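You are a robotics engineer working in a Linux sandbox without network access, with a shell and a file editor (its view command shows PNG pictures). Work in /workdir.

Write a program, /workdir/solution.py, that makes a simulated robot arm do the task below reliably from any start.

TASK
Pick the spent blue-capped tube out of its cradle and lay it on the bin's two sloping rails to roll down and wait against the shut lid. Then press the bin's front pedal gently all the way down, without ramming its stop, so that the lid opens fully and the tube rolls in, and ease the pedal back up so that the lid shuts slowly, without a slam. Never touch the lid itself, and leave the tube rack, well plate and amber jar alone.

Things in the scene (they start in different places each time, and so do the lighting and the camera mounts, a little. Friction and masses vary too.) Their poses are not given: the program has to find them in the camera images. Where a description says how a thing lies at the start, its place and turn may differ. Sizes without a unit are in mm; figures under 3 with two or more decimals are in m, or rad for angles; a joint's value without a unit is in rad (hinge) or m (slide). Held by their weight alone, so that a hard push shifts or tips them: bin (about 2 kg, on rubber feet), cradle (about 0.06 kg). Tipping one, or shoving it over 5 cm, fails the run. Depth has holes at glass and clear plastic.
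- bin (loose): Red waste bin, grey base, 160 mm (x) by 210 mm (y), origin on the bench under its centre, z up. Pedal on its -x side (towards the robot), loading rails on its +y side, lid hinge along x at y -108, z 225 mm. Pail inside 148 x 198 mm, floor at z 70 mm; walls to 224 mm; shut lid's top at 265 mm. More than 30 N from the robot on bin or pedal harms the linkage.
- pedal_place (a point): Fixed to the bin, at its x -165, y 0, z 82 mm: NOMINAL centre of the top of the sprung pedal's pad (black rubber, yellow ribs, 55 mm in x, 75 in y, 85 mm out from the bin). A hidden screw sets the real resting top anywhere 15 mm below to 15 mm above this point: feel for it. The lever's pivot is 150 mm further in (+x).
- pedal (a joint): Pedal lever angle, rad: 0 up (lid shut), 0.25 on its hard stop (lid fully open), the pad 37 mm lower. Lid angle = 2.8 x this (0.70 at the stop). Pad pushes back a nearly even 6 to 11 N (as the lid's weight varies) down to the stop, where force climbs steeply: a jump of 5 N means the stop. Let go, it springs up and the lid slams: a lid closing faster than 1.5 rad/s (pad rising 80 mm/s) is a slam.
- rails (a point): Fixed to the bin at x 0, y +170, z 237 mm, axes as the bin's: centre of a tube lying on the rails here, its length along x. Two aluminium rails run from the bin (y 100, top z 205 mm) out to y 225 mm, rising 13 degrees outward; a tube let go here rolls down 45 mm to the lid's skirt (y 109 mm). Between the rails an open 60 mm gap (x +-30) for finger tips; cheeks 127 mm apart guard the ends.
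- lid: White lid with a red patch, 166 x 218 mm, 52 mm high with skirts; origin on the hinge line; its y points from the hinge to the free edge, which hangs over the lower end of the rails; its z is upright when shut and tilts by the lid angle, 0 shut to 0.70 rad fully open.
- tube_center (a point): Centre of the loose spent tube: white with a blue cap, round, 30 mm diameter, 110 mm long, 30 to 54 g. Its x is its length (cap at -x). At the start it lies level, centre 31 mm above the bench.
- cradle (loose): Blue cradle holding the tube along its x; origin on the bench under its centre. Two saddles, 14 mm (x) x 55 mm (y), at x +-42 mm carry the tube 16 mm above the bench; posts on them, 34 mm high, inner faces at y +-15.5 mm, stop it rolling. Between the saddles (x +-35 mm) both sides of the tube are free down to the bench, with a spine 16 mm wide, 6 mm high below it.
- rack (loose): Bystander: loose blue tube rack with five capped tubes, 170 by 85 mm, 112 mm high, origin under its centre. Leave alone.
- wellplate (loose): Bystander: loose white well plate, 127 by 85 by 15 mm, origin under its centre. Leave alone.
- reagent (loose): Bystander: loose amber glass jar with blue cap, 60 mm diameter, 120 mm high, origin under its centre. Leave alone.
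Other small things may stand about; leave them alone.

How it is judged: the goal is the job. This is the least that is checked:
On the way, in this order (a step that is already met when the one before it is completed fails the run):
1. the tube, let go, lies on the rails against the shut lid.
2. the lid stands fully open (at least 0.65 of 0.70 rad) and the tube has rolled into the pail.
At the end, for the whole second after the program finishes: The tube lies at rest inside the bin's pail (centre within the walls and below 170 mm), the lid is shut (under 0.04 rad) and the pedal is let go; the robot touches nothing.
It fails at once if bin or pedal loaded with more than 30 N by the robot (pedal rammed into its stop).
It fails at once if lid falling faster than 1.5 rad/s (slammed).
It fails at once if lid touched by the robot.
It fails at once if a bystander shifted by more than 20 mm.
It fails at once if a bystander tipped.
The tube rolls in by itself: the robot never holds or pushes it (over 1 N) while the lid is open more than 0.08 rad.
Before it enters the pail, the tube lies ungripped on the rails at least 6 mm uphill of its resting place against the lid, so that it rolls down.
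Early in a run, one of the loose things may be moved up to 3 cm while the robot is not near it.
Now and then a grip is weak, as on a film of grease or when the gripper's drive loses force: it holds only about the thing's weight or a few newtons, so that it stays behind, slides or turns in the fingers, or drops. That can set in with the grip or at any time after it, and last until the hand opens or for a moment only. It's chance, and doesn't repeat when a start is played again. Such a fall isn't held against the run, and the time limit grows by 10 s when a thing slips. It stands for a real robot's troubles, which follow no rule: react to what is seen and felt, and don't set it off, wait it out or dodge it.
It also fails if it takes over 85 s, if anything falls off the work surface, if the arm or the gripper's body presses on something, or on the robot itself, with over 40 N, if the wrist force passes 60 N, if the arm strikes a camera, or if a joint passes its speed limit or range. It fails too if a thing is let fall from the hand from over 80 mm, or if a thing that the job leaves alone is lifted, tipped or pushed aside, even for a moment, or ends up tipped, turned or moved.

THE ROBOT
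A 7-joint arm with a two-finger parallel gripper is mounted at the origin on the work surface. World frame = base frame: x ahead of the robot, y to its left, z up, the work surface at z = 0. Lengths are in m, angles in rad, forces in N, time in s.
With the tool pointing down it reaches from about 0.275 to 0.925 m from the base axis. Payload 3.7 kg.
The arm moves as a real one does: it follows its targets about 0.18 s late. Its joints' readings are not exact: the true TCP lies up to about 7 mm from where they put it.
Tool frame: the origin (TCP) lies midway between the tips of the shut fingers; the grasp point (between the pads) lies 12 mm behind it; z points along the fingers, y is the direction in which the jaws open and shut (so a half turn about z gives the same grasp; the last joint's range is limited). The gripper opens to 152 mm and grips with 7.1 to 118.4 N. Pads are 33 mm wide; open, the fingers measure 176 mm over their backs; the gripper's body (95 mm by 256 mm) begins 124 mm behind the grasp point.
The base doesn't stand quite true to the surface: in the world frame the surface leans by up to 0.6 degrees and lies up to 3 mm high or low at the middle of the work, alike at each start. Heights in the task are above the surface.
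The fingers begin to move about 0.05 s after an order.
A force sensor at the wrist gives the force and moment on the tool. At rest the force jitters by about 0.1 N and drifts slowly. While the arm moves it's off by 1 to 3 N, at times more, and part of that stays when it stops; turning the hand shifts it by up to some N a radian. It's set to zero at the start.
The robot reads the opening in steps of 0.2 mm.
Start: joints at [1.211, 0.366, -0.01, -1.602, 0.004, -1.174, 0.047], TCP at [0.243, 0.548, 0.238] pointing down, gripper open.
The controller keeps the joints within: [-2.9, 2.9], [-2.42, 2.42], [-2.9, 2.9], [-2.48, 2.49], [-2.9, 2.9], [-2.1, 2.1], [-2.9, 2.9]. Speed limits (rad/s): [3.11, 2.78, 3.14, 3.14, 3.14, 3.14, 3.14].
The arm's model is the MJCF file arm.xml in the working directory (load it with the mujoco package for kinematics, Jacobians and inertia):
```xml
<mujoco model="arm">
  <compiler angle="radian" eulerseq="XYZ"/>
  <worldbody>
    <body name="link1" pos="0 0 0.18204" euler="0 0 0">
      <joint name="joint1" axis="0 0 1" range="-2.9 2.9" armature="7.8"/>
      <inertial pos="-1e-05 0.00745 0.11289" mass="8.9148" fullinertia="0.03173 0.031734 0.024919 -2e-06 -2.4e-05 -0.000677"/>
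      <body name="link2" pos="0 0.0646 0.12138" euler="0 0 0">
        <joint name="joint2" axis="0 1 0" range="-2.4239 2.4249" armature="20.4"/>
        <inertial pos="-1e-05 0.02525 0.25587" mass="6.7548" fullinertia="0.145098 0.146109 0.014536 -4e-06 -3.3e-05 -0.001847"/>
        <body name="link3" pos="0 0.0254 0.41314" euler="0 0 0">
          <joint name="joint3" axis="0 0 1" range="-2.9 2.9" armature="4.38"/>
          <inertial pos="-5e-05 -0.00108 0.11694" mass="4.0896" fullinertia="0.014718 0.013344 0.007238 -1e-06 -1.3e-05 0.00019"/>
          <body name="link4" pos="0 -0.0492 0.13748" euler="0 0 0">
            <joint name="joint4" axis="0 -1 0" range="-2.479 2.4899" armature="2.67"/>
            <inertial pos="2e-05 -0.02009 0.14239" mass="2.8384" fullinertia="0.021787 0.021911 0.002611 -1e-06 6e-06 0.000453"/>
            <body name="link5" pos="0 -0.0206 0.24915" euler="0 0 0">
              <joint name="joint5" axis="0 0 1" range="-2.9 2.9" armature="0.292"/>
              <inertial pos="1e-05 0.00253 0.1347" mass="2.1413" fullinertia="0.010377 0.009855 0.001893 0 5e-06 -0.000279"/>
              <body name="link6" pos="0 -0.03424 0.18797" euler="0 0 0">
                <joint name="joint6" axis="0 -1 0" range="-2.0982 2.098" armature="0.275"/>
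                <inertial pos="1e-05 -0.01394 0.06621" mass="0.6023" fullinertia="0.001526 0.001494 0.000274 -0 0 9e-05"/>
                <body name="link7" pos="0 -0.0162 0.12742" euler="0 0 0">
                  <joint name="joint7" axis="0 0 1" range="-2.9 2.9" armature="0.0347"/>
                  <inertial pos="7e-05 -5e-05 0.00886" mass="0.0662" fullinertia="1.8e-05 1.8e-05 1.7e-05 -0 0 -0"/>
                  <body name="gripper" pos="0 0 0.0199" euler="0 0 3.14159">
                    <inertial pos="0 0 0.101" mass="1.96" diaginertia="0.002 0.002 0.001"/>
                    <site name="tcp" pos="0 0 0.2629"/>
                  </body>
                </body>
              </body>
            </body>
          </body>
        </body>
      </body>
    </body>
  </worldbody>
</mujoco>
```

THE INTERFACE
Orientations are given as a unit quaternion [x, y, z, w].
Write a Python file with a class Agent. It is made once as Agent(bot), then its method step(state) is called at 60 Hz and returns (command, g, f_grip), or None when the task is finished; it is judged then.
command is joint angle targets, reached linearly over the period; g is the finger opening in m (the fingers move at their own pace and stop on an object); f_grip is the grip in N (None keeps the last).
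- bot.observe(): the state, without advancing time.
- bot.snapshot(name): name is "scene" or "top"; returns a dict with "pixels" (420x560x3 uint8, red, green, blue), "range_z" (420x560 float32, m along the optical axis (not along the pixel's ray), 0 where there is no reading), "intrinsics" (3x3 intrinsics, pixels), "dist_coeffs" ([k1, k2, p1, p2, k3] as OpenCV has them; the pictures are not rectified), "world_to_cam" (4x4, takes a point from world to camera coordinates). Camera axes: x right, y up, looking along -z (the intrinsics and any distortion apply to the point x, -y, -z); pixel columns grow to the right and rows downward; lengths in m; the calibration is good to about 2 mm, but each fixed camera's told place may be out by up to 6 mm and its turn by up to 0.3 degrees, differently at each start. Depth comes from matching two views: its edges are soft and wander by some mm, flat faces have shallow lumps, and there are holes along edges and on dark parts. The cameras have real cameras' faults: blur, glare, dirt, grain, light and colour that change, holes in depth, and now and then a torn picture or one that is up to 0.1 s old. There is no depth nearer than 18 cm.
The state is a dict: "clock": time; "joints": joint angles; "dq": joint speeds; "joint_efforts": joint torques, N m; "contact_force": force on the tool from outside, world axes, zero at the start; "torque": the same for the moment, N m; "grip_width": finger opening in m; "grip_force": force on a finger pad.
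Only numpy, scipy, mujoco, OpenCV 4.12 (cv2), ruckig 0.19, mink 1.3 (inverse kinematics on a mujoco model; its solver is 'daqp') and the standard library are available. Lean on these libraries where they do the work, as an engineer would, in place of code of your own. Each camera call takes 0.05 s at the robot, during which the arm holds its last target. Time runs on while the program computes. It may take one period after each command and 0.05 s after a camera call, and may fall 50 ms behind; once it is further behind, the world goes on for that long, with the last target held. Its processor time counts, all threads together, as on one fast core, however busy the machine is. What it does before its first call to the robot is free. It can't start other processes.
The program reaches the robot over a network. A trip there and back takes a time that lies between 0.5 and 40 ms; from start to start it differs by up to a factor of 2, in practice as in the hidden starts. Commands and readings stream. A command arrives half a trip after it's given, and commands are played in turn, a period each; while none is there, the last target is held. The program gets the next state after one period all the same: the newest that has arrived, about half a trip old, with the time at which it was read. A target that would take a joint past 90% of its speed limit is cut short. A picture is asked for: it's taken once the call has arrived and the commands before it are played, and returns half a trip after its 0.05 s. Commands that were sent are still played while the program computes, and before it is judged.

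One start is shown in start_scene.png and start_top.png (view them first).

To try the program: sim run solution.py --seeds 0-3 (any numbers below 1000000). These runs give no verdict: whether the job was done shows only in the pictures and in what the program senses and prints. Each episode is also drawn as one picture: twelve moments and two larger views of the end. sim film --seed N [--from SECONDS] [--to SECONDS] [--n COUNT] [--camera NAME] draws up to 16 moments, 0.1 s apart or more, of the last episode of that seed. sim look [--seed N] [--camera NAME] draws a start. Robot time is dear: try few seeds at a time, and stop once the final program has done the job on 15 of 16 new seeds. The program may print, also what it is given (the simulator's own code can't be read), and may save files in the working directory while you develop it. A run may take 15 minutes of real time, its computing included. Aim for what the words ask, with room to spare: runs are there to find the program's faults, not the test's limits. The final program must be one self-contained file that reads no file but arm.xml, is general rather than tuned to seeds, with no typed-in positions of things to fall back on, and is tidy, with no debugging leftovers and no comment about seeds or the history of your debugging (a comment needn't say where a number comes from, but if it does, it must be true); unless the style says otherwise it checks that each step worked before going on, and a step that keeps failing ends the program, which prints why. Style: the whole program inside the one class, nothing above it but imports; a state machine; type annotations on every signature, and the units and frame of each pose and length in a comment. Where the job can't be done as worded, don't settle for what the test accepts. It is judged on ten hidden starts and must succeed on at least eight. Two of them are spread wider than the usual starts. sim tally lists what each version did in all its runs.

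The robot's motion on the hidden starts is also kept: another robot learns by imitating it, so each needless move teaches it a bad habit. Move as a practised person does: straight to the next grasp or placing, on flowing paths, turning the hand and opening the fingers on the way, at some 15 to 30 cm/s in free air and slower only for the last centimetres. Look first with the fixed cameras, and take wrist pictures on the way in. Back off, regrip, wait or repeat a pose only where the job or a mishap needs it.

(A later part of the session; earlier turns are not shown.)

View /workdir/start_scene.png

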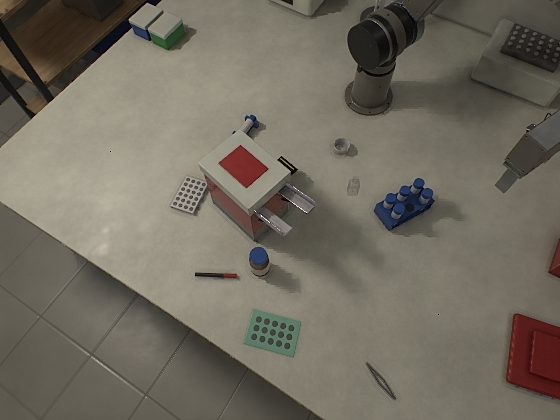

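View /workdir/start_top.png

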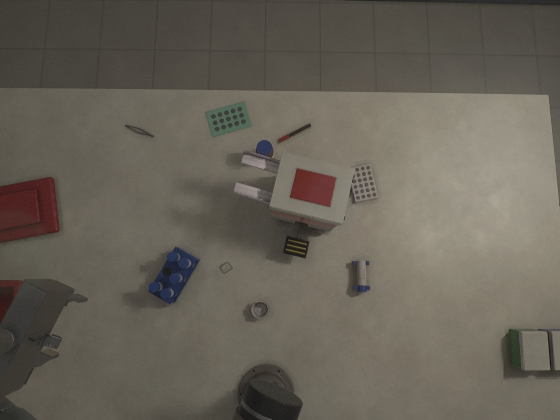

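```bash
cd /workdir; cat > solution.py <<'E'
import itertools
from collections import deque
from dataclasses import dataclass
from typing import Any, Callable, Generator, Optional

import cv2
import mink
import mujoco
import numpy as np
import ruckig
from scipy.interpolate import BSpline
from scipy.optimize import least_squares
from scipy.spatial.transform import Rotation, Slerp
from scipy.special import expit


class Agent:
    """Lays the spent tube on the bin's rails, then works the pedal so that it rolls in.

    States: survey > approach > grasp > carry > lay > go_to_pedal > press > ease > confirm.
    Each is a generator that yields once per period and returns the name of the next state.
    A lost tube leads through recover back to survey.

    Units are m, rad, s and N throughout. Frames:
      bench  the base frame, levelled so that the surface is z = 0; both cameras are mapped to it
      bin    on the bench under the bin's centre, pedal towards -x, rails towards +y, z up
      tool   at the TCP, z along the fingers, y along the jaws' travel
    """

    DT = 1 / 60
    CAMERAS = ("top", "scene")
    UP = np.array([0.0, 0.0, 1.0])
    TOOL_DOWN = np.diag([1.0, -1.0, -1.0])       # tool axes in the bench frame at zero yaw

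    # Tube (m).
    TUBE_RADIUS = 0.015
    TUBE_HALF = 0.055
    CAP_OFFSET = 0.047                           # from the tube's centre to the middle of its cap

    # Bin (m, bin frame). Boxes are (lower corner, upper corner).
    PATCH_CENTRE = np.array([0.0, -0.002, 0.268])
    PATCH_HALF = np.array([0.045, 0.060])
    HINGE = np.array([0.0, -0.108, 0.225])
    RAILS = np.array([0.0, 0.170, 0.237])        # tube's centre where it is let go
    WAITING = np.array([0.0, 0.124, 0.227])      # tube's centre against the shut lid
    PAD = np.array([-0.165, 0.0, 0.082])         # nominal centre of the pad's top
    PIVOT = np.array([-0.015, 0.0, 0.045])       # of the pedal's lever
    PEDAL_TRAVEL = 0.037
    BIN_BOX = np.array([[-0.084, -0.112, 0.0], [0.084, 0.110, 0.267]])
    RAILS_BOX = np.array([[-0.068, 0.110, 0.195], [0.068, 0.226, 0.250]])

    # Hand (m, tool frame).
    HOUSING_BOX = np.array([[-0.030, -0.128, -0.268], [0.030, 0.128, -0.155]])   # as seen
    BODY_BOX = np.array([[-0.065, -0.128, -0.270], [0.048, 0.128, -0.136]])      # to keep clear
    WRIST_BOX = np.array([[-0.060, -0.060, -0.470], [0.060, 0.060, -0.270]])
    FINGER_HALF_WIDTH = 0.0165
    FINGER_THICKNESS = 0.012
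    GRIP_DEPTH = 0.016                           # from the finger tips to the held tube's axis
    GRIP_FORCE = 20.0                            # N

    # Motion.
    FREE_SPEED = 0.28                            # m/s
    TURN_RADIUS = 0.2                            # m of path that a turn of 1 rad counts as
    MIN_REACH = 0.30                             # m from the base axis, for paths
    CLEARANCE = 0.03                             # m, in free travel
    HOVER = 0.045                                # m above the rails' place, for the last look
    TRIES = 4                                    # failures of one step that end the program

    class Abort(Exception):
        """The job cannot go on."""

    @dataclass
    class Pose:
        pos: np.ndarray                          # m, bench frame
        rot: np.ndarray                          # 3x3, the pose's axes as columns, bench frame

        def to_bench(self, points: np.ndarray) -> np.ndarray:
            return points @ self.rot.T + self.pos

        def to_local(self, points: np.ndarray) -> np.ndarray:
            return (points - self.pos) @ self.rot

        def shifted(self, step: np.ndarray) -> "Agent.Pose":
            return Agent.Pose(self.pos + step, self.rot)

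    @dataclass
    class Camera:
        pose: "Agent.Pose"                       # x right, y down, z along the optical axis
        matrix: np.ndarray                       # intrinsics, pixels
        lens: np.ndarray                         # OpenCV's distortion coefficients
        rays: np.ndarray                         # HxWx3 unit vectors, bench frame
        stretch: np.ndarray                      # HxW, range along the ray per unit of depth

        def pixel(self, points: np.ndarray) -> tuple[np.ndarray, np.ndarray]:
            """Row and column of bench points (m), clipped to the picture."""
            local = self.pose.to_local(points)
            x, y = local[..., 0] / local[..., 2], local[..., 1] / local[..., 2]
            r2 = x * x + y * y
            gain = 1 + r2 * (self.lens[0] + r2 * (self.lens[1] + r2 * self.lens[4]))
            row = self.matrix[1, 1] * gain * y + self.matrix[1, 2] + 0.5
            col = self.matrix[0, 0] * gain * x + self.matrix[0, 2] + 0.5
            height, width = self.stretch.shape
            return row.clip(0, height - 1).astype(int), col.clip(0, width - 1).astype(int)

        def window(self, centre: np.ndarray, radius: float) -> tuple[slice, slice]:
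            """The part of the picture that shows a ball (m, bench frame)."""
            row, col = self.pixel(centre)
            half = int(radius * self.matrix[0, 0] / self.pose.to_local(centre)[2]) + 1
            return slice(max(row - half, 0), row + half), slice(max(col - half, 0), col + half)

    @dataclass
    class View:
        camera: "Agent.Camera"
        rgb: np.ndarray                          # HxWx3
        ranges: np.ndarray                       # HxW, m along the ray, NaN in holes
        points: np.ndarray                       # HxWx3, m, bench frame

        def beyond(self, points: np.ndarray) -> np.ndarray:
            """How far (m) the seen surface lies behind each bench point; negative if in front."""
            distance = np.linalg.norm(points - self.camera.pose.pos, axis=-1)
            return self.ranges[self.camera.pixel(points)] - distance

    @dataclass
    class Path:
        along: np.ndarray                        # N, m of travel, turning counted in
        points: np.ndarray                       # Nx3, TCP, m, bench frame
        turn: Slerp                              # tool rotation by travel, bench frame

        def at(self, travel: float) -> "Agent.Pose":
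            travel = min(max(travel, 0.0), self.along[-1])
            pos = np.array([np.interp(travel, self.along, column) for column in self.points.T])
            return Agent.Pose(pos, self.turn(travel).as_matrix())

    Activity = Generator[None, None, Any]

    # ------------------------------------------------------------------ state machine

    def __init__(self, bot: Any) -> None:
        self.bot = bot
        self.model = mujoco.MjModel.from_xml_path("arm.xml")
        self.data = mujoco.MjData(self.model)
        self.arm = mink.Configuration(self.model)
        self.tcp_task = mink.FrameTask("tcp", "site", position_cost=1.0, orientation_cost=0.3)
        self.elbow_task = mink.PostureTask(self.model, cost=[0, 0, 0.05, 0, 0, 0, 0], gain=0.2)
        self.elbow_task.set_target(np.zeros(7))
        self.joint_limits = [mink.ConfigurationLimit(self.model, min_distance_from_limits=0.04)]
        self.timer = ruckig.Ruckig(1, self.DT)
        self.bin_shell = self._bin_shell()       # m, bin frame

        self.now: dict = {}
        self.forces: deque = deque(maxlen=4)     # N, latest wrist readings
        self.tare = np.zeros(3)                  # N, wrist reading at the last look
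        self.bias = np.zeros(3)                  # m, bench frame: hand as seen less joints' reading
        self.target: Optional[Agent.Pose] = None     # commanded TCP
        self.opening = 0.0                       # m, commanded
        self.creep = np.zeros(2)                 # m/s and m/s^2 downwards, while feeling

        self.cameras: dict[str, Agent.Camera] = {}
        self.bin: Optional[Agent.Pose] = None
        self.tube: Optional[Agent.Pose] = None   # x along its length
        self.clutter = np.empty((0, 3))          # m, bench frame: surfaces of the other things
        self.pad_top = self.PAD[2]               # m above the bench, at rest
        self.grip: Optional[Agent.Pose] = None   # TCP at the planned grasp
        self.held: Optional[Agent.Pose] = None   # the held tube, in the tool frame
        self.touch: Optional[Agent.Pose] = None  # TCP on first touching the pad
        self.delivered = False

        self.failures: dict[str, int] = {}
        self.states: dict[str, Callable[[], Agent.Activity]] = {
            "survey": self._survey, "approach": self._approach, "grasp": self._grasp,
            "carry": self._carry, "lay": self._lay, "recover": self._recover,
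            "go_to_pedal": self._go_to_pedal, "press": self._press, "ease": self._ease,
            "confirm": self._confirm}
        self.state = "survey"
        self.activity = self.states[self.state]()

    def step(self, state: dict) -> Optional[tuple[np.ndarray, float, float]]:
        self.now = state
        self.forces.append(np.asarray(state["contact_force"]))
        if self.target is None:
            self.arm.update(np.asarray(state["joints"]))
            self.target = self._hand()
            self.opening = state["grip_width"]
        while self.state != "done":
            try:
                next(self.activity)
                return self.arm.q, self.opening, self.GRIP_FORCE
            except StopIteration as finished:
                self.state = finished.value
                if self.state != "done":
                    self.activity = self.states[self.state]()
            except self.Abort as why:
                print(f"Stopped in {self.state}: {why}")
                self.state = "done"
        return None

    def _fail(self, why: str, tries: int = TRIES) -> None:
        """Counts a failure of a step, and ends the program if it keeps failing."""
        self.failures[why] = self.failures.get(why, 0) + 1
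        if self.failures[why] >= tries:
            raise self.Abort(f"{why} ({self.failures[why]} times)")
        print(f"{self.now['clock']:.1f} s, {self.state}: {why}")

    # ------------------------------------------------------------------ states

    def _survey(self) -> Activity:
        """Finds the bin, the tube and what stands around them, and chooses a grasp."""
        views = self._look()
        if not self._update_bin(views):
            self._fail("the bin is not in sight")
            yield from self._wait(0.2)
            return "survey"
        if self._tube_waits(views):
            return "go_to_pedal"
        self.tube = self._find_tube(views)
        if self.tube is None:
            self._fail("the tube is not in sight", tries=6)
            yield from self._clear_the_view()
            return "survey"
        self._map_clutter(views)
        return "approach"

    def _approach(self) -> Activity:
        """Comes close to the tube, then looks again at both tube and hand."""
        self.grip, opening = self._plan_grasp()
        self.opening = opening
        if not (yield from self._travel(self._viewpoint(), leave=0.03)):
            return "recover"
        yield from self._settle()
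        views = self._look()
        self._update_bin(views)
        self._update_bias(views)
        tube = self._find_tube(views, near=self.tube)
        if tube is None:
            self._fail("the tube has left its place")
            return "survey"
        moved = np.linalg.norm(tube.pos - self.tube.pos)
        self.tube = tube
        if moved > 0.008:
            self._map_clutter(views)
        self.grip, self.opening = self._plan_grasp()
        return "grasp"

    def _grasp(self) -> Activity:
        """Goes down around the tube and closes the fingers on it."""
        path = self._route(self.grip, arrive=0.045)
        if (yield from self._follow(path, speed=0.18, slow_end=0.02, stop_on=self._bumped)):
            self._fail("the fingers met something on the way to the tube")
            yield from self._line(self.target.shifted(-0.04 * self.target.rot[:, 2]), 0.12)
            return "approach"
        yield from self._settle(0.02)
        self.opening = 0.0
        widths: deque = deque(maxlen=5)
        for tick in range(60):
            yield
            widths.append(self.now["grip_width"])
            if tick > 12 and np.ptp(widths) < 0.0005:
                break
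        if self._empty() or self.now["grip_width"] > 2 * self.TUBE_RADIUS + 0.006:
            self._fail("the fingers did not close on the tube")
            self.opening = 0.06
            yield from self._wait(0.3)
            return "approach"
        axis = self.grip.rot.T @ self.tube.rot[:, 0]
        centre = self.grip.to_local(self.tube.pos) * [1, 0, 1]
        self.held = self.Pose(centre, self._pitched(np.arctan(axis[2] / axis[0])))
        return "carry"

    def _carry(self) -> Activity:
        """Lifts the tube and brings it over the rails."""
        hover = self._lay_pose().shifted(self.HOVER * self.UP)
        path = self._route(hover, leave=0.06)
        if (yield from self._follow(path, slow_start=0.012, stop_on=self._carry_upset)):
            self._fail("the tube slipped from the fingers" if self._empty()
                       else "the hand met something while carrying")
            return "recover" if self._empty() else "carry"
        return "lay"

    def _lay(self) -> Activity:
        """Sees how the tube sits in the hand, sets it down on the rails and lets go."""
        yield from self._settle()
        views = self._look()
        self._update_bin(views)
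        self._update_bias(views)
        if not self._empty():
            self._update_held(views)
        place = self._lay_pose()
        short = place.shifted(0.004 * self.UP)
        path = self._spline(short, [self.target.pos, place.pos + 0.03 * self.UP, short.pos], 0.6)
        blocked = yield from self._follow(path, speed=0.08, slow_end=0.02, stop_on=self._carry_upset)
        if not blocked:
            yield from self._feel_down(place.pos[2] - 0.008, speed=0.008, force=1.5)
        if self._empty():
            self._fail("the tube slipped from the fingers")
            return "recover"
        if blocked:
            self._fail("the tube does not come down between the cheeks")
            yield from self._line(place.shifted(self.HOVER * self.UP), 0.1)
            return "lay"
        self.opening = 2 * self.TUBE_RADIUS + 0.012
        self.held = None
        yield from self._wait(0.25)
        return "go_to_pedal"

    def _recover(self) -> Activity:
        """After a mishap: gets the hand out of the way and lets the tube come to rest."""
        self.held = None
        if np.linalg.norm(self.target.pos - self.tube.pos) < 0.1:
            yield from self._travel(self._viewpoint(), leave=0.03)
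        elif self._box_gap(self.bin.to_local(self.target.pos), self.RAILS_BOX) < 0.02:
            yield from self._line(self.target.shifted(0.06 * self.UP), 0.15)
        self.opening = 0.06
        yield from self._settle()
        last = None
        for _ in range(15):
            tube = self._find_tube(self._look())
            if tube is None and last is None:
                break
            if tube and last and np.linalg.norm(tube.pos - last.pos) < 0.004:
                break
            last = tube
            yield from self._wait(0.3)
        return "survey"

    def _go_to_pedal(self) -> Activity:
        """Moves over the pedal, shutting the fingers, and checks that the tube waits at the lid."""
        # The pad tips outwards, so it is the fingers' inner edge that presses on its middle.
        above = np.array([self.PAD[0] - self.FINGER_HALF_WIDTH, 0.0, self.pad_top + 0.02])
        hover = self.Pose(self.bin.to_bench(above), self.bin.rot @ self.TOOL_DOWN)
        if not (yield from self._travel(hover, leave=0.06, arrive=0.04, opening=0.0)):
            return "go_to_pedal"
        yield from self._settle()
        for _ in range(4):
            views = self._look()
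            if self._tube_waits(views):
                self._update_bias(views)
                return "press"
            yield from self._wait(0.3)
        self._fail("the tube does not lie against the lid")
        return "survey"

    def _press(self) -> Activity:
        """Feels for the pad, follows its arc down to the stop, and sees the tube roll in."""
        above = np.array([self.PAD[0] - self.FINGER_HALF_WIDTH, 0.0, self.pad_top + 0.006])
        start = self.Pose(self.bin.to_bench(above), self.target.rot)
        yield from self._line(start, 0.04, end_speed=0.015)
        self.creep[:] = 0.015, 0.0
        while self._force()[2] < 3.0:
            if self.target.pos[2] < self.PAD[2] - 0.03:
                self._fail("the pad is not under the fingers", tries=2)
                self._update_bin(self._look())
                return "go_to_pedal"
            self._command(self.target.shifted(-self._creep_step(0.015) * self.UP))
            yield
        self.touch = self.Pose(np.r_[self.target.pos[:2], self._hand().pos[2]], self.target.rot)

        depth = self.touch.pos[2] - self.target.pos[2]
        pushes: deque = deque(maxlen=90)         # N, the pad's recent push
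        while depth < self.PEDAL_TRAVEL + 0.012:
            push = self._force()[2]
            pushes.append(push)
            even = np.median(pushes)
            if push > 20.0 or (depth > 0.6 * self.PEDAL_TRAVEL and push > even + 5.0):
                break
            depth += self._creep_step(0.02 if depth < self.PEDAL_TRAVEL - 0.007 else 0.003)
            self._command(self._on_pedal(depth))
            yield
        self.creep[:] = 0.0

        for _ in range(8):
            yield from self._wait(0.4)
            views = self._look()
            angle = self._lid_angle(views)
            if angle > 0.65 and self._rails_clear(views):
                self.delivered = True
                break
        return "ease"

    def _ease(self) -> Activity:
        """Lets the pedal up slowly along its arc, and lifts the fingers off it."""
        depth = self.touch.pos[2] - self.target.pos[2]
        while depth > -0.006 or (self._force()[2] > 3.0 and depth > -0.03):
            depth += self._creep_step(-0.025 if depth > 0.008 else -0.015)
            self._command(self._on_pedal(depth))
            yield
        yield from self._line(self.target.shifted(0.03 * self.UP), 0.1, start_speed=-self.creep[0])
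        self.creep[:] = 0.0
        return "confirm"

    def _confirm(self) -> Activity:
        """Checks that the lid is shut and that the tube is gone from the rails."""
        yield from self._settle()
        views = self._look()
        if self._tube_waits(views):
            self.delivered = False
            self._fail("the tube did not roll in", tries=3)
            return "press"
        if not self.delivered:
            raise self.Abort("the tube was not seen to roll in under a fully open lid")
        if not self._lid_angle(views) < 0.04:
            self._fail("the lid is not shut")
            yield from self._wait(0.3)
            return "confirm"
        print("Done: the tube has rolled into the bin and the lid is shut.")
        return "done"

    # ------------------------------------------------------------------ senses

    def _hand(self) -> Pose:
        """The TCP as it is now, in the bench frame."""
        self.data.qpos[:] = self.now["joints"]
        mujoco.mj_kinematics(self.model, self.data)
        site = self.data.site("tcp")
        return self.Pose(site.xpos + self.bias, site.xmat.reshape(3, 3).copy())

    def _force(self) -> np.ndarray:
        """Smoothed force on the tool (N, bench axes) since the last look."""
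        return np.mean(self.forces, axis=0) - self.tare

    def _bumped(self) -> bool:
        return bool(np.linalg.norm(self._force()) > 8.0)

    def _empty(self) -> bool:
        return self.now["grip_width"] < 1.3 * self.TUBE_RADIUS

    def _carry_upset(self) -> bool:
        return self._empty() or self._bumped()

    # ------------------------------------------------------------------ motion

    def _solve(self, arm: mink.Configuration, pose: Pose, rounds: int) -> float:
        """Moves an arm model's TCP towards a pose; returns the error that is left."""
        self.tcp_task.set_target(mink.SE3.from_rotation_and_translation(
            mink.SO3.from_matrix(pose.rot), pose.pos - self.bias))
        for _ in range(rounds):
            rate = mink.solve_ik(arm, [self.tcp_task, self.elbow_task], self.DT, "daqp",
                                 damping=1e-4 if rounds < 4 else 2e-3, limits=self.joint_limits)
            arm.integrate_inplace(rate, self.DT)
        return float(np.linalg.norm(self.tcp_task.compute_error(arm)))

    def _command(self, pose: Pose) -> None:
        before = self.arm.q
        self._solve(self.arm, pose, 2)
        change = self.arm.q - before
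        self.arm.update(before + change / max(1.0, np.abs(change).max() / (2.2 * self.DT)))
        self.target = pose

    def _reach(self, pose: Pose) -> Optional[mink.Configuration]:
        """The arm's configuration with its TCP at a pose, or None if that is out of reach."""
        seed = self.arm.q
        azimuth = np.arctan2(pose.pos[1], pose.pos[0])
        yaw = np.arctan2(pose.rot[1, 0], pose.rot[0, 0])
        seed[[0, 4, 6]] = azimuth, 0.0, np.clip(self._wrap(azimuth - yaw), -2.8, 2.8)
        arm = mink.Configuration(self.model, seed)
        return arm if self._solve(arm, pose, 8) < 0.005 else None

    def _wait(self, seconds: float) -> Activity:
        for _ in range(round(seconds / self.DT)):
            yield

    def _settle(self, joint_speed: float = 0.012) -> Activity:
        """Waits until the arm has caught up with its target (joint_speed in rad/s)."""
        for _ in range(40):
            if (np.abs(self.now["dq"]).max() < joint_speed
                    and np.linalg.norm(self._hand().pos - self.target.pos) < 0.003):
                break
            yield

    def _follow(self, path: Path, speed: float = FREE_SPEED, slow_start: float = 0.0,
                slow_end: float = 0.0, start_speed: float = 0.0, end_speed: float = 0.0,
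                stop_on: Optional[Callable[[], bool]] = None) -> Activity:
        """Runs along a path, slowly for its first and last stretch (m); True if it was stopped."""
        length, slow = path.along[-1], 0.045
        legs = [(slow_start, slow, slow)] if slow_start else []
        if slow_end and length > slow_end + slow_start + 0.005:
            legs += [(length - slow_end, speed, slow), (length, slow, end_speed)]
        else:
            legs += [(length, slow if slow_end else speed, end_speed)]
        given, result = ruckig.InputParameter(1), ruckig.OutputParameter(1)
        given.current_position, given.current_velocity = [0.0], [start_speed]
        given.max_acceleration, given.max_jerk = [0.7], [5.0]
        for end, top_speed, final_speed in legs:
            given.target_position, given.target_velocity = [end], [final_speed]
            given.max_velocity = [top_speed]
            status = ruckig.Result.Working
            while status == ruckig.Result.Working:
                if stop_on and stop_on():
                    yield from self._brake(path, given)
                    return True
                status = self.timer.update(given, result)
                result.pass_to_input(given)
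                self._command(path.at(result.new_position[0]))
                yield
        return False

    def _brake(self, path: Path, given: ruckig.InputParameter) -> Activity:
        """Stops on a path; after a bump, takes back what the lagging arm has not yet done."""
        if self._bumped():
            self._command(self.Pose(self._hand().pos, self.target.rot))
            yield from self._wait(0.3)
            return
        given.control_interface = ruckig.ControlInterface.Velocity
        given.target_velocity, given.max_acceleration, given.max_jerk = [0.0], [1.5], [15.0]
        result, status = ruckig.OutputParameter(1), ruckig.Result.Working
        while status == ruckig.Result.Working:
            status = self.timer.update(given, result)
            result.pass_to_input(given)
            self._command(path.at(result.new_position[0]))
            yield

    def _line(self, goal: Pose, speed: float, start_speed: float = 0.0,
              end_speed: float = 0.0) -> Activity:
        path = self._spline(goal, [self.target.pos, goal.pos], 1.0)
        yield from self._follow(path, speed, start_speed=start_speed, end_speed=end_speed)

    def _travel(self, goal: Pose, leave: float = 0.0, arrive: float = 0.0,
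                opening: Optional[float] = None) -> Activity:
        """A free move, with the fingers set to an opening (m) once under way; False on a bump."""
        start = self.target.pos

        def watch() -> bool:
            if opening is not None and np.linalg.norm(self._hand().pos - start) > 0.08:
                self.opening = opening
            return self._bumped()

        if (yield from self._follow(self._route(goal, leave, arrive), stop_on=watch)):
            self._fail("the hand met something on its way")
            return False
        self.opening = self.opening if opening is None else opening
        return True

    def _creep_step(self, speed: float) -> float:
        """The next period's descent (m) while the creep blends into a speed (m/s)."""
        given, result = ruckig.InputParameter(1), ruckig.OutputParameter(1)
        given.control_interface = ruckig.ControlInterface.Velocity
        given.current_position = [0.0]
        given.current_velocity, given.current_acceleration = [self.creep[0]], [self.creep[1]]
        given.target_velocity, given.max_acceleration, given.max_jerk = [speed], [0.1], [1.5]
        self.timer.update(given, result)
        self.creep[:] = result.new_velocity[0], result.new_acceleration[0]
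        return self.creep[0] * self.DT

    def _feel_down(self, floor: float, speed: float, force: float) -> Activity:
        """Creeps down until a force (N) pushes back or the TCP is at a height (m)."""
        while self.target.pos[2] > floor and self._force()[2] < force and not self._empty():
            self._command(self.target.shifted(-self._creep_step(speed) * self.UP))
            yield
        self.creep[:] = 0.0
        self._command(self.Pose(np.r_[self.target.pos[:2], self._hand().pos[2]], self.target.rot))

    def _on_pedal(self, depth: float) -> Pose:
        """The TCP that keeps the fingers on one spot of the pad when that is a depth (m) down."""
        out, above = self.PIVOT[0] - self.PAD[0], self.touch.pos[2] - self.PIVOT[2]
        swing = np.sqrt(out ** 2 + above ** 2 - (above - max(depth, 0.0)) ** 2) - out
        return self.touch.shifted(-depth * self.UP - swing * self.bin.rot[:, 0])

    def _clear_the_view(self) -> Activity:
        """Swings the hand up and aside, to a new side each time, if it may hide the tube."""
        if self.grip is None:
            yield from self._wait(0.2)
            return
        ahead = np.arctan2(self.bin.pos[1], self.bin.pos[0])
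        side = 1.0 if np.arctan2(self.target.pos[1], self.target.pos[0]) < ahead + 0.5 else -1.0
        rot = self._yawed(ahead + 0.8 * side)
        yield from self._travel(self.Pose(rot @ [0.40, 0.0, 0.30], rot @ self.TOOL_DOWN), leave=0.04)
        yield from self._settle()

    # ------------------------------------------------------------------ planning

    @staticmethod
    def _wrap(angle: float) -> float:
        return (angle + np.pi) % (2 * np.pi) - np.pi

    @staticmethod
    def _yawed(angle: float) -> np.ndarray:
        cos, sin = np.cos(angle), np.sin(angle)
        return np.array([[cos, -sin, 0.0], [sin, cos, 0.0], [0.0, 0.0, 1.0]])

    @staticmethod
    def _pitched(angle: float) -> np.ndarray:
        """A turn about y that takes x towards +z."""
        cos, sin = np.cos(angle), np.sin(angle)
        return np.array([[cos, 0.0, -sin], [0.0, 1.0, 0.0], [sin, 0.0, cos]])

    @staticmethod
    def _box_gap(points: np.ndarray, box: np.ndarray) -> np.ndarray:
        """Signed distance (m) of points from a box, both in one frame."""
        over = np.maximum(box[0] - points, points - box[1])
        outside = np.maximum(over, 0.0)
        return np.sqrt(np.einsum("...i,...i", outside, outside)) + np.minimum(over.max(-1), 0.0)

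    def _bin_shell(self) -> np.ndarray:
        """Points (m, bin frame) on the bin's sides and lid and along the rails' cheeks."""
        counts = np.ceil(np.ptp(self.BIN_BOX, axis=0) / 0.02).astype(int) + 1
        grid = np.stack(np.meshgrid(*map(np.linspace, *self.BIN_BOX, counts)), -1).reshape(-1, 3)
        rails = [(side * x, y, 0.205 + lip + (y - 0.1) * np.tan(np.radians(13)))
                 for side in (-1, 1) for x, lip in ((0.031, 0.0), (0.048, 0.0), (0.066, 0.018))
                 for y in np.linspace(0.115, 0.225, 10)]
        return np.vstack([grid[self._box_gap(grid, self.BIN_BOX) > -1e-6], rails])

    def _obstacles(self) -> np.ndarray:
        return np.vstack([self.bin.to_bench(self.bin_shell), self.clutter])

    def _gaps(self, points: np.ndarray, opening: float) -> tuple[np.ndarray, np.ndarray]:
        """Distances (m) of tool-frame points from the hand's body, and from fingers and load."""
        body = np.minimum(self._box_gap(points, self.BODY_BOX), self._box_gap(points, self.WRIST_BOX))
        half, wide = opening / 2, self.FINGER_HALF_WIDTH
        tip = np.array([[-wide, half, -0.045], [wide, half + self.FINGER_THICKNESS, 0.0]])
        shank = np.array([[-wide, half, -0.14], [wide, half + 0.021, -0.045]])
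        folded = np.concatenate([points[..., :1], np.abs(points[..., 1:2]), points[..., 2:]], -1)
        fingers = np.minimum(self._box_gap(folded, tip), self._box_gap(folded, shank))
        if self.held:
            size = np.array([self.TUBE_HALF, self.TUBE_RADIUS, self.TUBE_RADIUS])
            fingers = np.minimum(fingers, self._box_gap(self.held.to_local(points), [-size, size]))
        return body, fingers

    def _room(self, pose: Pose, opening: float, obstacles: np.ndarray) -> tuple[float, float]:
        """Clearance (m) of the hand's body, and of the fingers, at a pose."""
        local = pose.to_local(obstacles)
        near = (np.abs(local[:, 0]) < 0.11) & (np.abs(local[:, 1]) < 0.17) & (local[:, 2] < 0.07)
        body, fingers = self._gaps(local[near], opening)
        return body.min(initial=0.045), fingers.min(initial=0.045)

    def _spline(self, goal: Pose, controls: list[np.ndarray], turn_share: float) -> Path:
        """A smooth path from the present target; the hand turns during its first share."""
        degree = min(3, len(controls) - 1)
        knots = np.r_[[0.0] * degree, np.linspace(0, 1, len(controls) - degree + 1), [1.0] * degree]
        points = BSpline(knots, np.array(controls), degree)(np.linspace(0, 1, 200))
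        steps = np.linalg.norm(np.diff(points, axis=0), axis=1) + 1e-9
        share = (np.r_[0.0, np.cumsum(steps)] / steps.sum() / turn_share).clip(0, 1)
        share = share * share * (3 - 2 * share)
        start = Rotation.from_matrix(self.target.rot)
        turn = (start.inv() * Rotation.from_matrix(goal.rot)).as_rotvec()
        turned = self.TURN_RADIUS * np.linalg.norm(turn) * np.diff(share)
        along = np.r_[0.0, np.cumsum(np.hypot(steps, turned))]
        return self.Path(along, points, Slerp(along, start * Rotation.from_rotvec(np.outer(share, turn))))

    def _route(self, goal: Pose, leave: float = 0.0, arrive: float = 0.0) -> Path:
        """The shortest clear path to a goal, bowed round the bin's front or raised if it must be.

        It leaves upwards, and arrives along the fingers, over the given lengths (m).
        """
        start, obstacles = self.target, self._obstacles()
        opening = self.now["grip_width"] if self.held else self.opening
        distance = np.linalg.norm(goal.pos - start.pos)
        leave, arrive = min(leave, 0.5 * distance), min(arrive, 0.7 * distance)
        head = [start.pos + k * leave * self.UP for k in ((0, 0.5, 1) if leave else (0,))]
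        tail = [goal.pos - k * arrive * goal.rot[:, 2] for k in ((1, 0.5, 0) if arrive else (0,))]
        options = {}
        for front, rise in itertools.product((-1.0, 0.13, 0.17, 0.21, 0.25, 0.29),
                                             (0.0, 0.03, 0.07, 0.13, 0.2, 0.3)):
            middle = self.bin.to_local(np.linspace(head[-1], tail[0], 9)[[2, 4, 6]])
            middle[:, 0] = np.minimum(middle[:, 0], -front)
            middle = self.bin.to_bench(middle) + rise * np.outer([0.8, 1.0, 0.8], self.UP)
            radius = np.linalg.norm(middle[:, :2], axis=1, keepdims=True)
            middle[:, :2] *= np.maximum(1.0, (self.MIN_REACH + 0.03) / radius)
            direct = front < 0 and rise == 0 and distance < 0.2
            controls = head + ([] if direct else list(middle)) + tail
            length = np.linalg.norm(np.diff(controls, axis=0), axis=1).sum()
            options[round(length + 0.5 * rise, 4)] = controls

        room_at_ends = [min(self._room(pose, opening, obstacles)) for pose in (start, goal)]
        best, best_margin = None, -0.5 * self.CLEARANCE
        for _, controls in sorted(options.items()):
            path = self._spline(goal, controls, 0.75 if arrive else 0.95)
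            margin = 0.0
            for travel in np.linspace(0, path.along[-1], int(path.along[-1] / 0.03) + 4)[1:-1]:
                pose = path.at(travel)
                wanted = min(self.CLEARANCE,
                             0.8 * room_at_ends[0] + 0.15 * travel - 0.004,
                             0.8 * room_at_ends[1] + 0.15 * (path.along[-1] - travel) - 0.004)
                room = min(self._room(pose, opening, obstacles))
                margin = min(margin, room - wanted if room > min(wanted, 0.003) else -np.inf)
                if margin <= best_margin:
                    break
            if margin == 0.0:
                return path
            if margin > best_margin:
                best, best_margin = path, margin
        if best is None:
            raise self.Abort("there is no clear path for the hand")
        return best

    def _plan_grasp(self) -> tuple[Pose, float]:
        """The most upright grasp at the tube's middle that has room: TCP and opening (m)."""
        heading = self.bin.rot[:, 0] + self.tube.pos / np.linalg.norm(self.tube.pos)
        flip = np.sign(self.tube.rot[:, 0] @ heading)
        square = self.tube.rot @ np.diag([flip, -flip, -1.0])
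        obstacles = self._obstacles()
        obstacles = obstacles[np.linalg.norm(obstacles[:, :2] - self.tube.pos[:2], axis=1) < 0.35]
        tilts = itertools.product(np.radians([0, 7, -7, 14, -14, 21, -21, 28, -28]),
                                  np.radians([0, 12, -12, 24, -24, 36, -36]))
        best, best_score = None, 0.3
        for _, roll, pitch in sorted((abs(r) + 1.4 * abs(p), r, p) for r, p in tilts):
            rot = square @ Rotation.from_euler("XY", [roll, pitch]).as_matrix()
            for opening in (0.060, 0.046):
                corner = (self.FINGER_HALF_WIDTH * abs(rot[2, 0])
                          + (opening / 2 + self.FINGER_THICKNESS) * abs(rot[2, 1]))
                floor = 0.004 + (self.BIN_BOX[1, 2] if self.tube.pos[2] > self.BIN_BOX[1, 2] else 0)
                depth = min(self.GRIP_DEPTH, (self.tube.pos[2] - floor - corner) / -rot[2, 2])
                if depth < 0.008 - 0.012 * abs(np.sin(pitch)):
                    continue
                pose = self.Pose(self.tube.pos + depth * rot[:, 2], rot)
                score = 1.0
                for step in (0 * self.UP, 0.05 * self.UP, -0.03 * rot[:, 2], -0.07 * rot[:, 2]):
                    body, fingers = self._room(pose.shifted(step), opening, obstacles)
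                    score = min(score, body / 0.022, fingers / 0.005)
                    if score <= best_score:
                        break
                if score > best_score and self._reach(pose):
                    best, best_score = (pose, opening), score + 0.05
                    if score == 1.0:
                        return best
        if best is None:
            raise self.Abort("the tube lies where the hand cannot grasp it")
        return best

    def _viewpoint(self) -> Pose:
        """A TCP close above the grasp from which the arm leaves the tube in the cameras' sight."""
        marks = self.tube.to_bench(np.outer(np.linspace(-1, 1, 5) * self.TUBE_HALF, [1, 0, 0]))
        eyes = np.array([camera.pose.pos for camera in self.cameras.values()])[:, None, None]
        lines = marks[:, None] + (eyes - marks[:, None]) * np.linspace(0.02, 0.6, 50)[:, None]
        past_bin = self._box_gap(self.bin.to_local(lines), self.BIN_BOX).min(-1) > 0.005
        above = self.grip.shifted(-0.085 * self.grip.rot[:, 2])
        obstacles = self._obstacles()
        offsets = itertools.product((0.0, -0.03, -0.06, -0.09, -0.12, 0.05), (0.0, 0.04, -0.04, -0.08))
        best, best_count = above, 0
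        for _, dx, dy in sorted((np.hypot(dx, dy) - 0.3 * dy, dx, dy) for dx, dy in offsets):
            pose = above.shifted(np.array([dx, dy, 0.0]))
            seen = past_bin & (np.minimum(*self._gaps(pose.to_local(lines), 0.06)).min(-1) > 0.002)
            if seen.sum(1).max() <= best_count or min(self._room(pose, 0.06, obstacles)) < 0.02:
                continue
            arm = self._reach(pose)
            if arm is None:
                continue
            forearm = np.linspace(arm.data.body("link4").xpos, arm.data.body("link6").xpos, 12)
            seen &= np.linalg.norm(lines[..., None, :] - forearm, axis=-1).min((-1, -2)) > 0.075
            if seen.sum(1).max() > best_count:
                best, best_count = pose, seen.sum(1).max()
            if best_count >= 4:
                break
        return best

    def _lay_pose(self) -> Pose:
        """The TCP that puts the held tube on the rails, level and along the bin's x."""
        pitch = np.clip(np.arcsin(self.held.rot[2, 0]), -0.65, 0.65)
        rot = self.bin.rot @ self.TOOL_DOWN @ self._pitched(-pitch)
        return self.Pose(self.bin.to_bench(self.RAILS) - rot @ self.held.pos, rot)

    # ------------------------------------------------------------------ vision

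    def _look(self) -> list[View]:
        """A picture from each camera, with the arm at rest. Also tares the wrist force."""
        self.tare = np.mean(self.forces, axis=0)
        shots = {name: self.bot.snapshot(name) for name in self.CAMERAS}
        self.now = self.bot.observe()
        if self.bin is None:
            self.cameras = {name: self._level(shot) for name, shot in shots.items()}
            self._align([self._view(self.cameras[name], shot) for name, shot in shots.items()])
        return [self._view(self.cameras[name], shot) for name, shot in shots.items()]

    def _view(self, camera: Camera, shot: dict) -> View:
        ranges = np.where(shot["range_z"] > 0, shot["range_z"] * camera.stretch, np.float32("nan"))
        points = camera.rays * ranges[..., None] + camera.pose.pos.astype(np.float32)
        return self.View(camera, shot["pixels"], ranges, points)

    def _level(self, shot: dict) -> Camera:
        """A camera's model, turned and raised so that it sees the surface at z = 0."""
        height, width = shot["range_z"].shape
        matrix, lens = np.asarray(shot["intrinsics"]), np.asarray(shot["dist_coeffs"])
        flat = cv2.initInverseRectificationMap(matrix, lens, None, np.eye(3), (width, height),
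                                               cv2.CV_32FC2)[0]
        rays = np.dstack([flat, np.ones((height, width), np.float32)])
        stretch = np.linalg.norm(rays, axis=-1)
        told = np.linalg.inv(shot["world_to_cam"])
        pose = self.Pose(told[:3, 3], told[:3, :3] @ self.TOOL_DOWN)
        points = pose.to_bench((rays[::3, ::3] * shot["range_z"][::3, ::3, None]).reshape(-1, 3))
        points = points[(np.abs(points - [0.5, 0.0, 0.0]) < [0.35, 0.55, 0.03]).all(1)]
        inliers = points
        for tolerance in (0.012, 0.008, 0.008):
            centre = inliers.mean(0)
            normal = np.linalg.eigh(np.cov(inliers.T))[1][:, 0]
            inliers = points[np.abs((points - centre) @ normal) < tolerance]
        turn = Rotation.from_rotvec(np.cross(normal * np.sign(normal[2]), self.UP)).as_matrix()
        pose = self.Pose(turn @ (pose.pos - centre) + centre * [1, 1, 0], turn @ pose.rot)
        rays = cv2.transform(rays / stretch[..., None], pose.rot)
        return self.Camera(pose, matrix, lens, rays, stretch)

    def _align(self, views: list[View]) -> None:
        """Shifts the cameras over the bench so that they agree on the bin's place."""
        found = [self._fit_bin([view], self._spot_patch(view)) for view in views]
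        if all(found) and np.linalg.norm(found[0].pos - found[1].pos) < 0.03:
            for view, pose in zip(views, found):
                view.camera.pose.pos += (found[0].pos + found[1].pos) / 2 - pose.pos
            self.bin = found[0].shifted((found[1].pos - found[0].pos) / 2)
            self.bin = self._fit_bin(views, self.bin)

    @staticmethod
    def _contrast(rgb: np.ndarray, more: int, less: int) -> np.ndarray:
        """How much one colour channel exceeds another, whatever the brightness."""
        high, low = rgb[..., more].astype(np.float32), rgb[..., less].astype(np.float32)
        return (high - low) / (high + low + 10)

    def _on_lid(self, camera: Camera, rays: np.ndarray) -> np.ndarray:
        """Where rays meet the plane of the shut lid's patch (m, bench frame)."""
        return camera.pose.pos + rays * (self.PATCH_CENTRE[2] - camera.pose.pos[2]) / rays[..., 2:]

    def _spot_patch(self, view: View) -> Optional[Pose]:
        """The bin's rough pose, if the whole of the lid's red patch is in view."""
        off_lid = np.abs(view.points[..., 2] - self.PATCH_CENTRE[2]) > 0.015
        mask = ((self._contrast(view.rgb, 0, 1) > 0.15) & ~off_lid).astype(np.uint8)
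        mask = cv2.morphologyEx(mask, cv2.MORPH_OPEN, np.ones((3, 3), np.uint8))
        for outline in cv2.findContours(mask, cv2.RETR_EXTERNAL, cv2.CHAIN_APPROX_NONE)[0]:
            if len(outline) < 60:
                continue
            edge = self._on_lid(view.camera, view.camera.rays[outline[:, 0, 1], outline[:, 0, 0]])
            centre, size, degrees = cv2.minAreaRect(edge[:, :2].astype(np.float32))
            if np.abs(np.sort(size) - 2 * self.PATCH_HALF).max() < 0.014:
                rot = self._yawed(np.radians(degrees + (90 if size[0] > size[1] else 0)))
                if rot[:2, 0] @ centre < 0:      # the pedal faces the robot
                    rot = rot @ self._yawed(np.pi)
                return self.Pose(np.r_[centre, 0.0] - rot @ (self.PATCH_CENTRE * [1, 1, 0]), rot)
        return None

    def _fit_bin(self, views: list[View], guess: Optional[Pose]) -> Optional[Pose]:
        """Refines the bin's pose on the edges of the red patch that the arm does not hide."""
        if guess is None:
            return None
        box = np.array([-self.PATCH_HALF, self.PATCH_HALF])
        places, shades = [], []
        for view in views:
            window = view.camera.window(guess.to_bench(self.PATCH_CENTRE), 0.11)
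            place = guess.to_local(self._on_lid(view.camera, view.camera.rays[window]))
            place = (place - self.PATCH_CENTRE)[..., :2]
            hidden = cv2.dilate((view.points[window][..., 2] > 0.285).astype(np.uint8), np.ones((7, 7)))
            gap = self._box_gap(place, box)
            use = (np.abs(gap) < 0.02) & (hidden == 0)
            red, gap = self._contrast(view.rgb[window], 0, 1)[use], gap[use]
            if min((gap < 0).sum(), (gap > 0).sum()) > 200:
                white, full = np.median(red[gap > 0]), np.median(red[gap < 0])
                if full - white > 0.08:
                    places.append(place[use])
                    shades.append(((red - white) / (full - white)).clip(0, 1))
        if not places:
            return None
        place, shade = np.vstack(places), np.concatenate(shades)

        def misfit(move: np.ndarray) -> np.ndarray:
            gap = self._box_gap((place - move[:2]) @ self._yawed(move[2])[:2, :2], box)
            return np.r_[expit(-gap / 0.0015) - shade, move * [50, 50, 3]]

        fit = least_squares(misfit, np.zeros(3), method="lm", x_scale=[1, 1, 15], xtol=1e-3, ftol=1e-4)
        if np.std(fit.fun) > 0.16:
            return None
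        return self.Pose(guess.to_bench(np.r_[fit.x[:2], 0.0]), guess.rot @ self._yawed(fit.x[2]))

    def _update_bin(self, views: list[View]) -> bool:
        """Follows the bin if it has been moved, and gauges the pad's height; False if never seen."""
        if self.bin is None:
            return False
        pose = self._fit_bin(views, self.bin)
        for view in views:
            pose = pose or self._fit_bin(views, self._spot_patch(view))
        if pose and np.linalg.norm(pose.to_bench(self.RAILS) - self.bin.to_bench(self.RAILS)) > 0.004:
            self.bin = self._fit_bin(views, pose) or pose
        if self.grip is None:
            top = views[0]
            local = self.bin.to_local(top.points[top.camera.window(self.bin.to_bench(self.PAD), 0.04)])
            on_pad = (np.abs(local - self.PAD) < [0.018, 0.028, 0.025]).all(-1)
            self.pad_top = np.median(local[on_pad][:, 2]) if on_pad.sum() > 30 else self.PAD[2] + 0.015
        return True

    def _update_bias(self, views: list[View]) -> None:
        """Measures how far the hand is seen from where the joints put it."""
        hand = self._hand()
        middle = hand.to_bench(self.HOUSING_BOX.mean(0))
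        local = hand.to_local(np.vstack([
            view.points[view.camera.window(middle, 0.16)][::2, ::2].reshape(-1, 3) for view in views]))
        # The wrist and the bracket join the housing at its middle; its lower edge is blurred.
        local = local[(np.abs(local[:, 1]) > 0.045) & (local[:, 2] < self.HOUSING_BOX[1, 2] - 0.02)]
        local = local[self._box_gap(local, self.HOUSING_BOX) < 0.022]
        if len(local) < 150:
            return

        def misfit(move: np.ndarray) -> np.ndarray:
            return np.r_[self._box_gap(local - move, self.HOUSING_BOX), 0.5 * move]

        fit = least_squares(misfit, np.zeros(3), loss="cauchy", f_scale=0.003, x_scale=0.01,
                            xtol=1e-2, ftol=1e-4, gtol=None)
        change = hand.rot @ fit.x
        if np.linalg.norm(self.bias + change) < 0.025:
            self.bias = self.bias + change
            self.target = self.target.shifted(change)

    def _map_clutter(self, views: list[View]) -> None:
        """Collects the surfaces of everything but the bench, the bin, the robot and the tube."""
        found = []
        for view in views:
            ranges = cv2.medianBlur(np.nan_to_num(view.ranges), 3)
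            smooth = cv2.morphologyEx(ranges, cv2.MORPH_GRADIENT, np.ones((3, 3), np.uint8)) < 0.03
            heights = view.camera.rays[..., 2] * ranges + view.camera.pose.pos[2]
            raised = ((heights > 0.010) & (heights < 0.26) & smooth).astype(np.uint8)
            keep = cv2.morphologyEx(raised, cv2.MORPH_OPEN, np.ones((2, 2), np.uint8)) > 0
            found.append(view.camera.rays[keep] * ranges[keep, None] + view.camera.pose.pos)
        points = np.vstack(found)
        radius = np.linalg.norm(points[:, :2], axis=1)
        points = self._thin(points[(radius > 0.16) & (radius < 1.0) & (points[:, 0] > 0.0)], 0.008)
        in_bin, in_tube = self.bin.to_local(points), self.tube.to_local(points)
        self.clutter = points[
            (self._box_gap(in_bin, self.BIN_BOX) > 0.012) & (self._box_gap(in_bin, self.RAILS_BOX) > 0.012)
            & (np.abs(in_tube) > [self.TUBE_HALF + 0.008, self.TUBE_RADIUS + 0.01, 0.035]).any(1)
            & (np.minimum(*self._gaps(self._hand().to_local(points), self.now["grip_width"])) > 0.022)]

    @staticmethod
    def _thin(points: np.ndarray, cell: float) -> np.ndarray:
        """One point for each cube of a size (m)."""
        keys = np.floor(points / cell).astype(np.int64) @ [1 << 40, 1 << 20, 1]
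        return points[np.unique(keys, return_index=True)[1]]

    def _tube_scores(self, views: list[View], centres: np.ndarray, axes: np.ndarray) -> np.ndarray:
        """How well each guess (m, bench frame) shows as a pale rod with space around it; 1 at best."""
        solid = [(s, 0.0) for s in (-0.048, -0.032, -0.016, 0.0, 0.016, 0.032, 0.048)]
        space = [(s, d) for s in (-0.024, 0.0, 0.024) for d in (-0.025, 0.025)] + [(-0.068, 0), (0.068, 0)]
        along, across = np.array(solid + space).T
        scores = []
        for view in views:
            sides = np.cross(axes, centres - view.camera.pose.pos)
            sides /= np.linalg.norm(sides, axis=1, keepdims=True)
            probes = centres[:, None] + along[:, None] * axes[:, None] + across[:, None] * sides[:, None]
            beyond = view.beyond(probes)
            hit, miss = (beyond > -0.026) & (beyond < 0.0), beyond > 0.004
            vote, count = hit.astype(float) - miss, len(solid)
            coloured = np.abs(self._contrast(view.rgb[view.camera.pixel(probes[:, 2:5])], 2, 0)) > 0.2
            rod = vote[:, :count].mean(1) - (miss[:, :count].sum(1) + (coloured & hit[:, 2:5]).sum(1)) / count
            around = -vote[:, count:] @ ([0.1] * 6 + [0.2] * 2)
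            scores.append(np.minimum(rod, around) * 0.6 + (rod + around) * 0.2)
        scores = np.array(scores)
        return scores.max(0) + 0.3 * np.minimum(scores.min(0), 0.0) + 0.01 * scores.sum(0)

    def _find_tube(self, views: list[View], near: Optional[Pose] = None) -> Optional[Pose]:
        """The loose tube, sought in all directions from each small blue thing."""
        caps = []
        for view in views:
            blue = self._contrast(view.rgb, 2, 0)
            blue = (blue > np.median(blue[::8, ::8]) + 0.17).astype(np.uint8)
            _, labels, stats, _ = cv2.connectedComponentsWithStats(blue)
            area = stats[:, cv2.CC_STAT_AREA]
            caps.append(view.points[((area > 5) & (area < 600))[labels]])
        caps = np.vstack(caps)
        caps = caps[(caps[:, 2] > 0.018) & (caps[:, 2] < 0.31) & (caps[:, 0] > 0.0)
                    & (np.linalg.norm(caps[:, :2], axis=1) < 0.95)]
        if near:
            caps = caps[np.linalg.norm(caps - near.pos, axis=1) < 0.1]
        caps = self._thin(caps, 0.007) - 0.012 * self.UP
        if not len(caps):
            return None
        best, best_score = None, 0.5
        for pitch in (0.0, 0.2, -0.2, 0.45, -0.45):
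            turns = [self._yawed(yaw) @ self._pitched(pitch) for yaw in np.radians(np.arange(0, 360, 10))]
            axes = np.tile([turn[:, 0] for turn in turns], (len(caps), 1))
            centres = np.repeat(caps, len(turns), axis=0) + self.CAP_OFFSET * axes
            likely = np.flatnonzero(np.any([np.abs(view.beyond(centres) + 0.013) < 0.016 for view in views], 0))
            if len(likely):
                scores = self._tube_scores(views, centres[likely], axes[likely])
                pick = likely[scores.argmax()]
                if scores.max() > best_score:
                    best, best_score = self.Pose(centres[pick], turns[pick % len(turns)]), scores.max() + 0.05
            if best_score > 0.8:
                break
        if best is None:
            return None
        tube = self._fit_tube(views, self._fit_tube(views, best))
        if abs(tube.rot[2, 0]) < 0.08:
            tube.rot = self._yawed(np.arctan2(tube.rot[1, 0], tube.rot[0, 0]))
        tube.pos[2] = max(tube.pos[2], self.TUBE_RADIUS)
        return tube

    def _fit_tube(self, views: list[View], guess: Pose, hand: Optional[Pose] = None) -> Pose:
        """Refines a tube's pose on its outline and depth, leaving out what a hand covers."""
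        radius, rows = self.TUBE_RADIUS, []

        def passing(eyes: np.ndarray, rays: np.ndarray, move: np.ndarray) -> tuple[np.ndarray, ...]:
            """For rays in the guess's frame: range, offset and station (m) nearest the moved axis."""
            axis = (self._yawed(move[3]) @ self._pitched(move[4]))[:, 0]
            start, cos = eyes - move[:3], rays @ axis
            sin2 = 1 - cos * cos
            reach = (cos * (start @ axis) - np.einsum("...i,...i", start, rays)) / sin2
            offset = np.einsum("...i,...i", start, np.cross(rays, axis)) / np.sqrt(sin2)
            chord = np.sqrt(np.maximum(radius ** 2 - offset ** 2, 0.0) / sin2)
            return reach, offset, start @ axis + reach * cos, chord, np.abs(cos)

        for view in views:
            window = view.camera.window(guess.pos, 0.085)
            rays, ranges = view.camera.rays[window].reshape(-1, 3) @ guess.rot, view.ranges[window].ravel()
            eye = guess.to_local(view.camera.pose.pos)
            reach, offset, station, _, _ = passing(eye, rays, np.zeros(5))
            beyond = ranges - reach
            hidden = (beyond < -0.03).reshape(view.ranges[window].shape).astype(np.uint8)
            use = ((np.abs(offset) < 0.03) & (np.abs(station) < 0.078) & np.isfinite(ranges)
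                   & (cv2.dilate(hidden, np.ones((5, 5))).ravel() == 0))
            if hand:
                fingers = guess.to_local(hand.to_bench(self.held.pos * [0, 0, 1]))[0]
                use &= np.abs(station - fingers) > self.FINGER_HALF_WIDTH + 0.006
            else:                                # the cradle's posts stand beside the ends
                use &= (np.abs(offset) < 0.01) | (np.abs(station) < 0.028) | (np.abs(station) > 0.06)
            around = use & (np.abs(offset) > 0.022)
            if use.sum() < 40 or around.sum() < 10:
                continue
            edge = np.clip((np.median(beyond[around]) - 0.012) / 2, 0.0, 0.012)
            filled = (0.5 - (beyond - edge) / 0.016).clip(0, 1)
            crown = (np.abs(offset) < 0.007) & (np.abs(station) < 0.046) & (beyond < edge)
            rows.append(np.c_[np.tile(eye, (len(rays), 1)), rays, ranges, filled, crown][use])
        if not rows:
            return guess
        table = np.vstack(rows)
        stiffness = [30, 30, 30, 30 if hand else 2, 3]

        def misfit(move: np.ndarray) -> np.ndarray:
            reach, offset, station, chord, cos = passing(table[:, :3], table[:, 3:6], move)
            outside = np.maximum(np.abs(offset) - radius, np.abs(station) - self.TUBE_HALF - chord * cos)
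            depth = np.tanh((table[:, 6] - reach + chord) / 0.01) * table[:, 8]
            return np.r_[expit(-outside / 0.002) - table[:, 7], 0.7 * depth, move * stiffness]

        move = least_squares(misfit, np.zeros(5), method="lm", x_scale=[1, 1, 1, 25, 25],
                             xtol=1e-2, ftol=1e-3).x
        return self.Pose(guess.to_bench(move[:3]), guess.rot @ self._yawed(move[3]) @ self._pitched(move[4]))

    def _update_held(self, views: list[View]) -> None:
        """Measures whether the tube has slid or turned in the fingers."""
        hand = self._hand()
        pitch = np.arcsin(self.held.rot[2, 0])
        guesses, handicaps = [], []
        for turn, slide, sink in itertools.product(np.arange(-1.2, 1.21, 0.15),
                                                   np.arange(-0.036, 0.037, 0.006), (0.0, 0.01)):
            rot = self._pitched(pitch + turn)
            guesses.append(self.Pose(hand.to_bench(self.held.pos + slide * rot[:, 0] + sink * self.UP),
                                     hand.rot @ rot))
            handicaps.append(0.1 * abs(turn) + 2 * abs(slide) + 2 * sink)
        scores = self._tube_scores(views, np.array([guess.pos for guess in guesses]),
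                                   np.array([guess.rot[:, 0] for guess in guesses]))
        tube = guesses[np.argmax(scores - handicaps)]
        for _ in range(2):
            tube = self._fit_tube(views, tube, hand)
        centre, axis = hand.to_local(tube.pos) * [1, 0, 1], hand.rot.T @ tube.rot[:, 0]
        seen_pitch = np.arctan(axis[2] / axis[0])
        # Small differences are within the picture's error: then it and the grasp count alike.
        if np.linalg.norm(centre - self.held.pos) < 0.006:
            centre = (centre + self.held.pos) / 2
        self.held = self.Pose(centre, self._pitched(seen_pitch if abs(seen_pitch - pitch) > 0.1 else pitch))

    def _gap_votes(self, views: list[View], stations: np.ndarray) -> tuple[np.ndarray, np.ndarray]:
        """For tube centres between the rails (m, bin frame): rays that stop there, and that pass."""
        probes = self.bin.to_bench(stations[:, None] + np.outer(np.linspace(-0.02, 0.02, 9), [1, 0, 0]))
        beyond = np.hstack([view.beyond(probes) for view in views])
        return ((beyond > -0.026) & (beyond < 0.0)).sum(1), (beyond > 0.012).sum(1)

    def _tube_waits(self, views: list[View]) -> bool:
        stopped, passed = self._gap_votes(views, self.WAITING + np.outer([0.003, 0.028], [0, 1, 0.23]))
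        return bool(stopped[0] >= 5 and stopped[0] > 2 * passed[0] and stopped[1] <= passed[1])

    def _rails_clear(self, views: list[View]) -> bool:
        stopped, passed = self._gap_votes(views, np.linspace(self.WAITING, self.RAILS, 4))
        return bool((passed > 2 * stopped).all())

    def _lid_angle(self, views: list[View]) -> float:
        """The lid's angle (rad) from the points on its red patch; NaN if that is not in view."""
        found = []
        for view in views:
            window = view.camera.window(self.bin.to_bench(self.PATCH_CENTRE + 0.03 * self.UP), 0.13)
            found.append(view.points[window][self._contrast(view.rgb[window], 0, 1) > 0.15])
        x, y, z = (self.bin.to_local(np.vstack(found)) - self.HINGE).T
        height, arm = self.PATCH_CENTRE[2] - self.HINGE[2], np.hypot(y, z)
        on_patch = (np.abs(x) < self.PATCH_HALF[0]) & (z > 0.025) & (arm > 0.08) & (arm < 0.18)
        if on_patch.sum() < 50:
            return float("nan")
        return float(np.median(np.arctan2(z, y)[on_patch] - np.arcsin(height / arm[on_patch])))
E
cat > off.py <<'E'
from common import *
import time,solution,sys
from solution import Agent
np.set_printoptions(precision=1,suppress=True,linewidth=220)
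class Bot:
    def __init__(s,d,i): s.d=d;s.i=i
    def snapshot(s,n): return s.d[n][s.i]
    def observe(s): return s.d['st']
def mk(d,i):
    a=Agent(Bot(d,i));a.now=d['st'];a.forces.append(np.zeros(3));a.arm.update(d['st']['joints']);a.target=a._hand();a.opening=.06;return a
yaw=lambda p:np.degrees(np.arctan(p.rot[1,0]/p.rot[0,0]))
if __name__=='__main__':
  for k in range(16):
    d=load(k)
    for i in range(3):
        a=mk(d,i);T=[time.process_time()];tk=lambda:T.append(time.process_time())
        v=a._look();tk();ok=a._update_bin(v);tk()
        if not ok: print(k,i,'nobin');continue
        a.tube=t=a._find_tube(v);tk()
        if t is None: print(k,i,'notube');continue
        a._map_clutter(v);tk();a.grip,o=a._plan_grasp();tk();vp=a._viewpoint();tk();p=a._route(vp,.03);tk()
        s=[a._fit_tube([x],t) for x in v]
        print(k,i,'bin',a.bin.pos[:2]*1e3,'%.1f pad %.1f'%(yaw(a.bin),a.pad_top*1e3),'tube',t.pos*1e3,'%.1f'%yaw(t),a._tube_scores(v,t.pos[None],t.rot[None,:,0]).round(2)*100,'d',t.to_local(s[1].pos)*1e3-t.to_local(s[0].pos)*1e3,'z',a.grip.rot[:2,2]*57,o,'vp',(vp.pos-a.grip.pos)*1e3,len(a.clutter),'L%.2f'%p.along[-1],'lid %.3f'%a._lid_angle(v),a._tube_waits(v),a._rails_clear(v),(np.diff(T)*1e3).astype(int) if i==0 else '')
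E
OMP_NUM_THREADS=1 OPENBLAS_NUM_THREADS=1 python off.py
```

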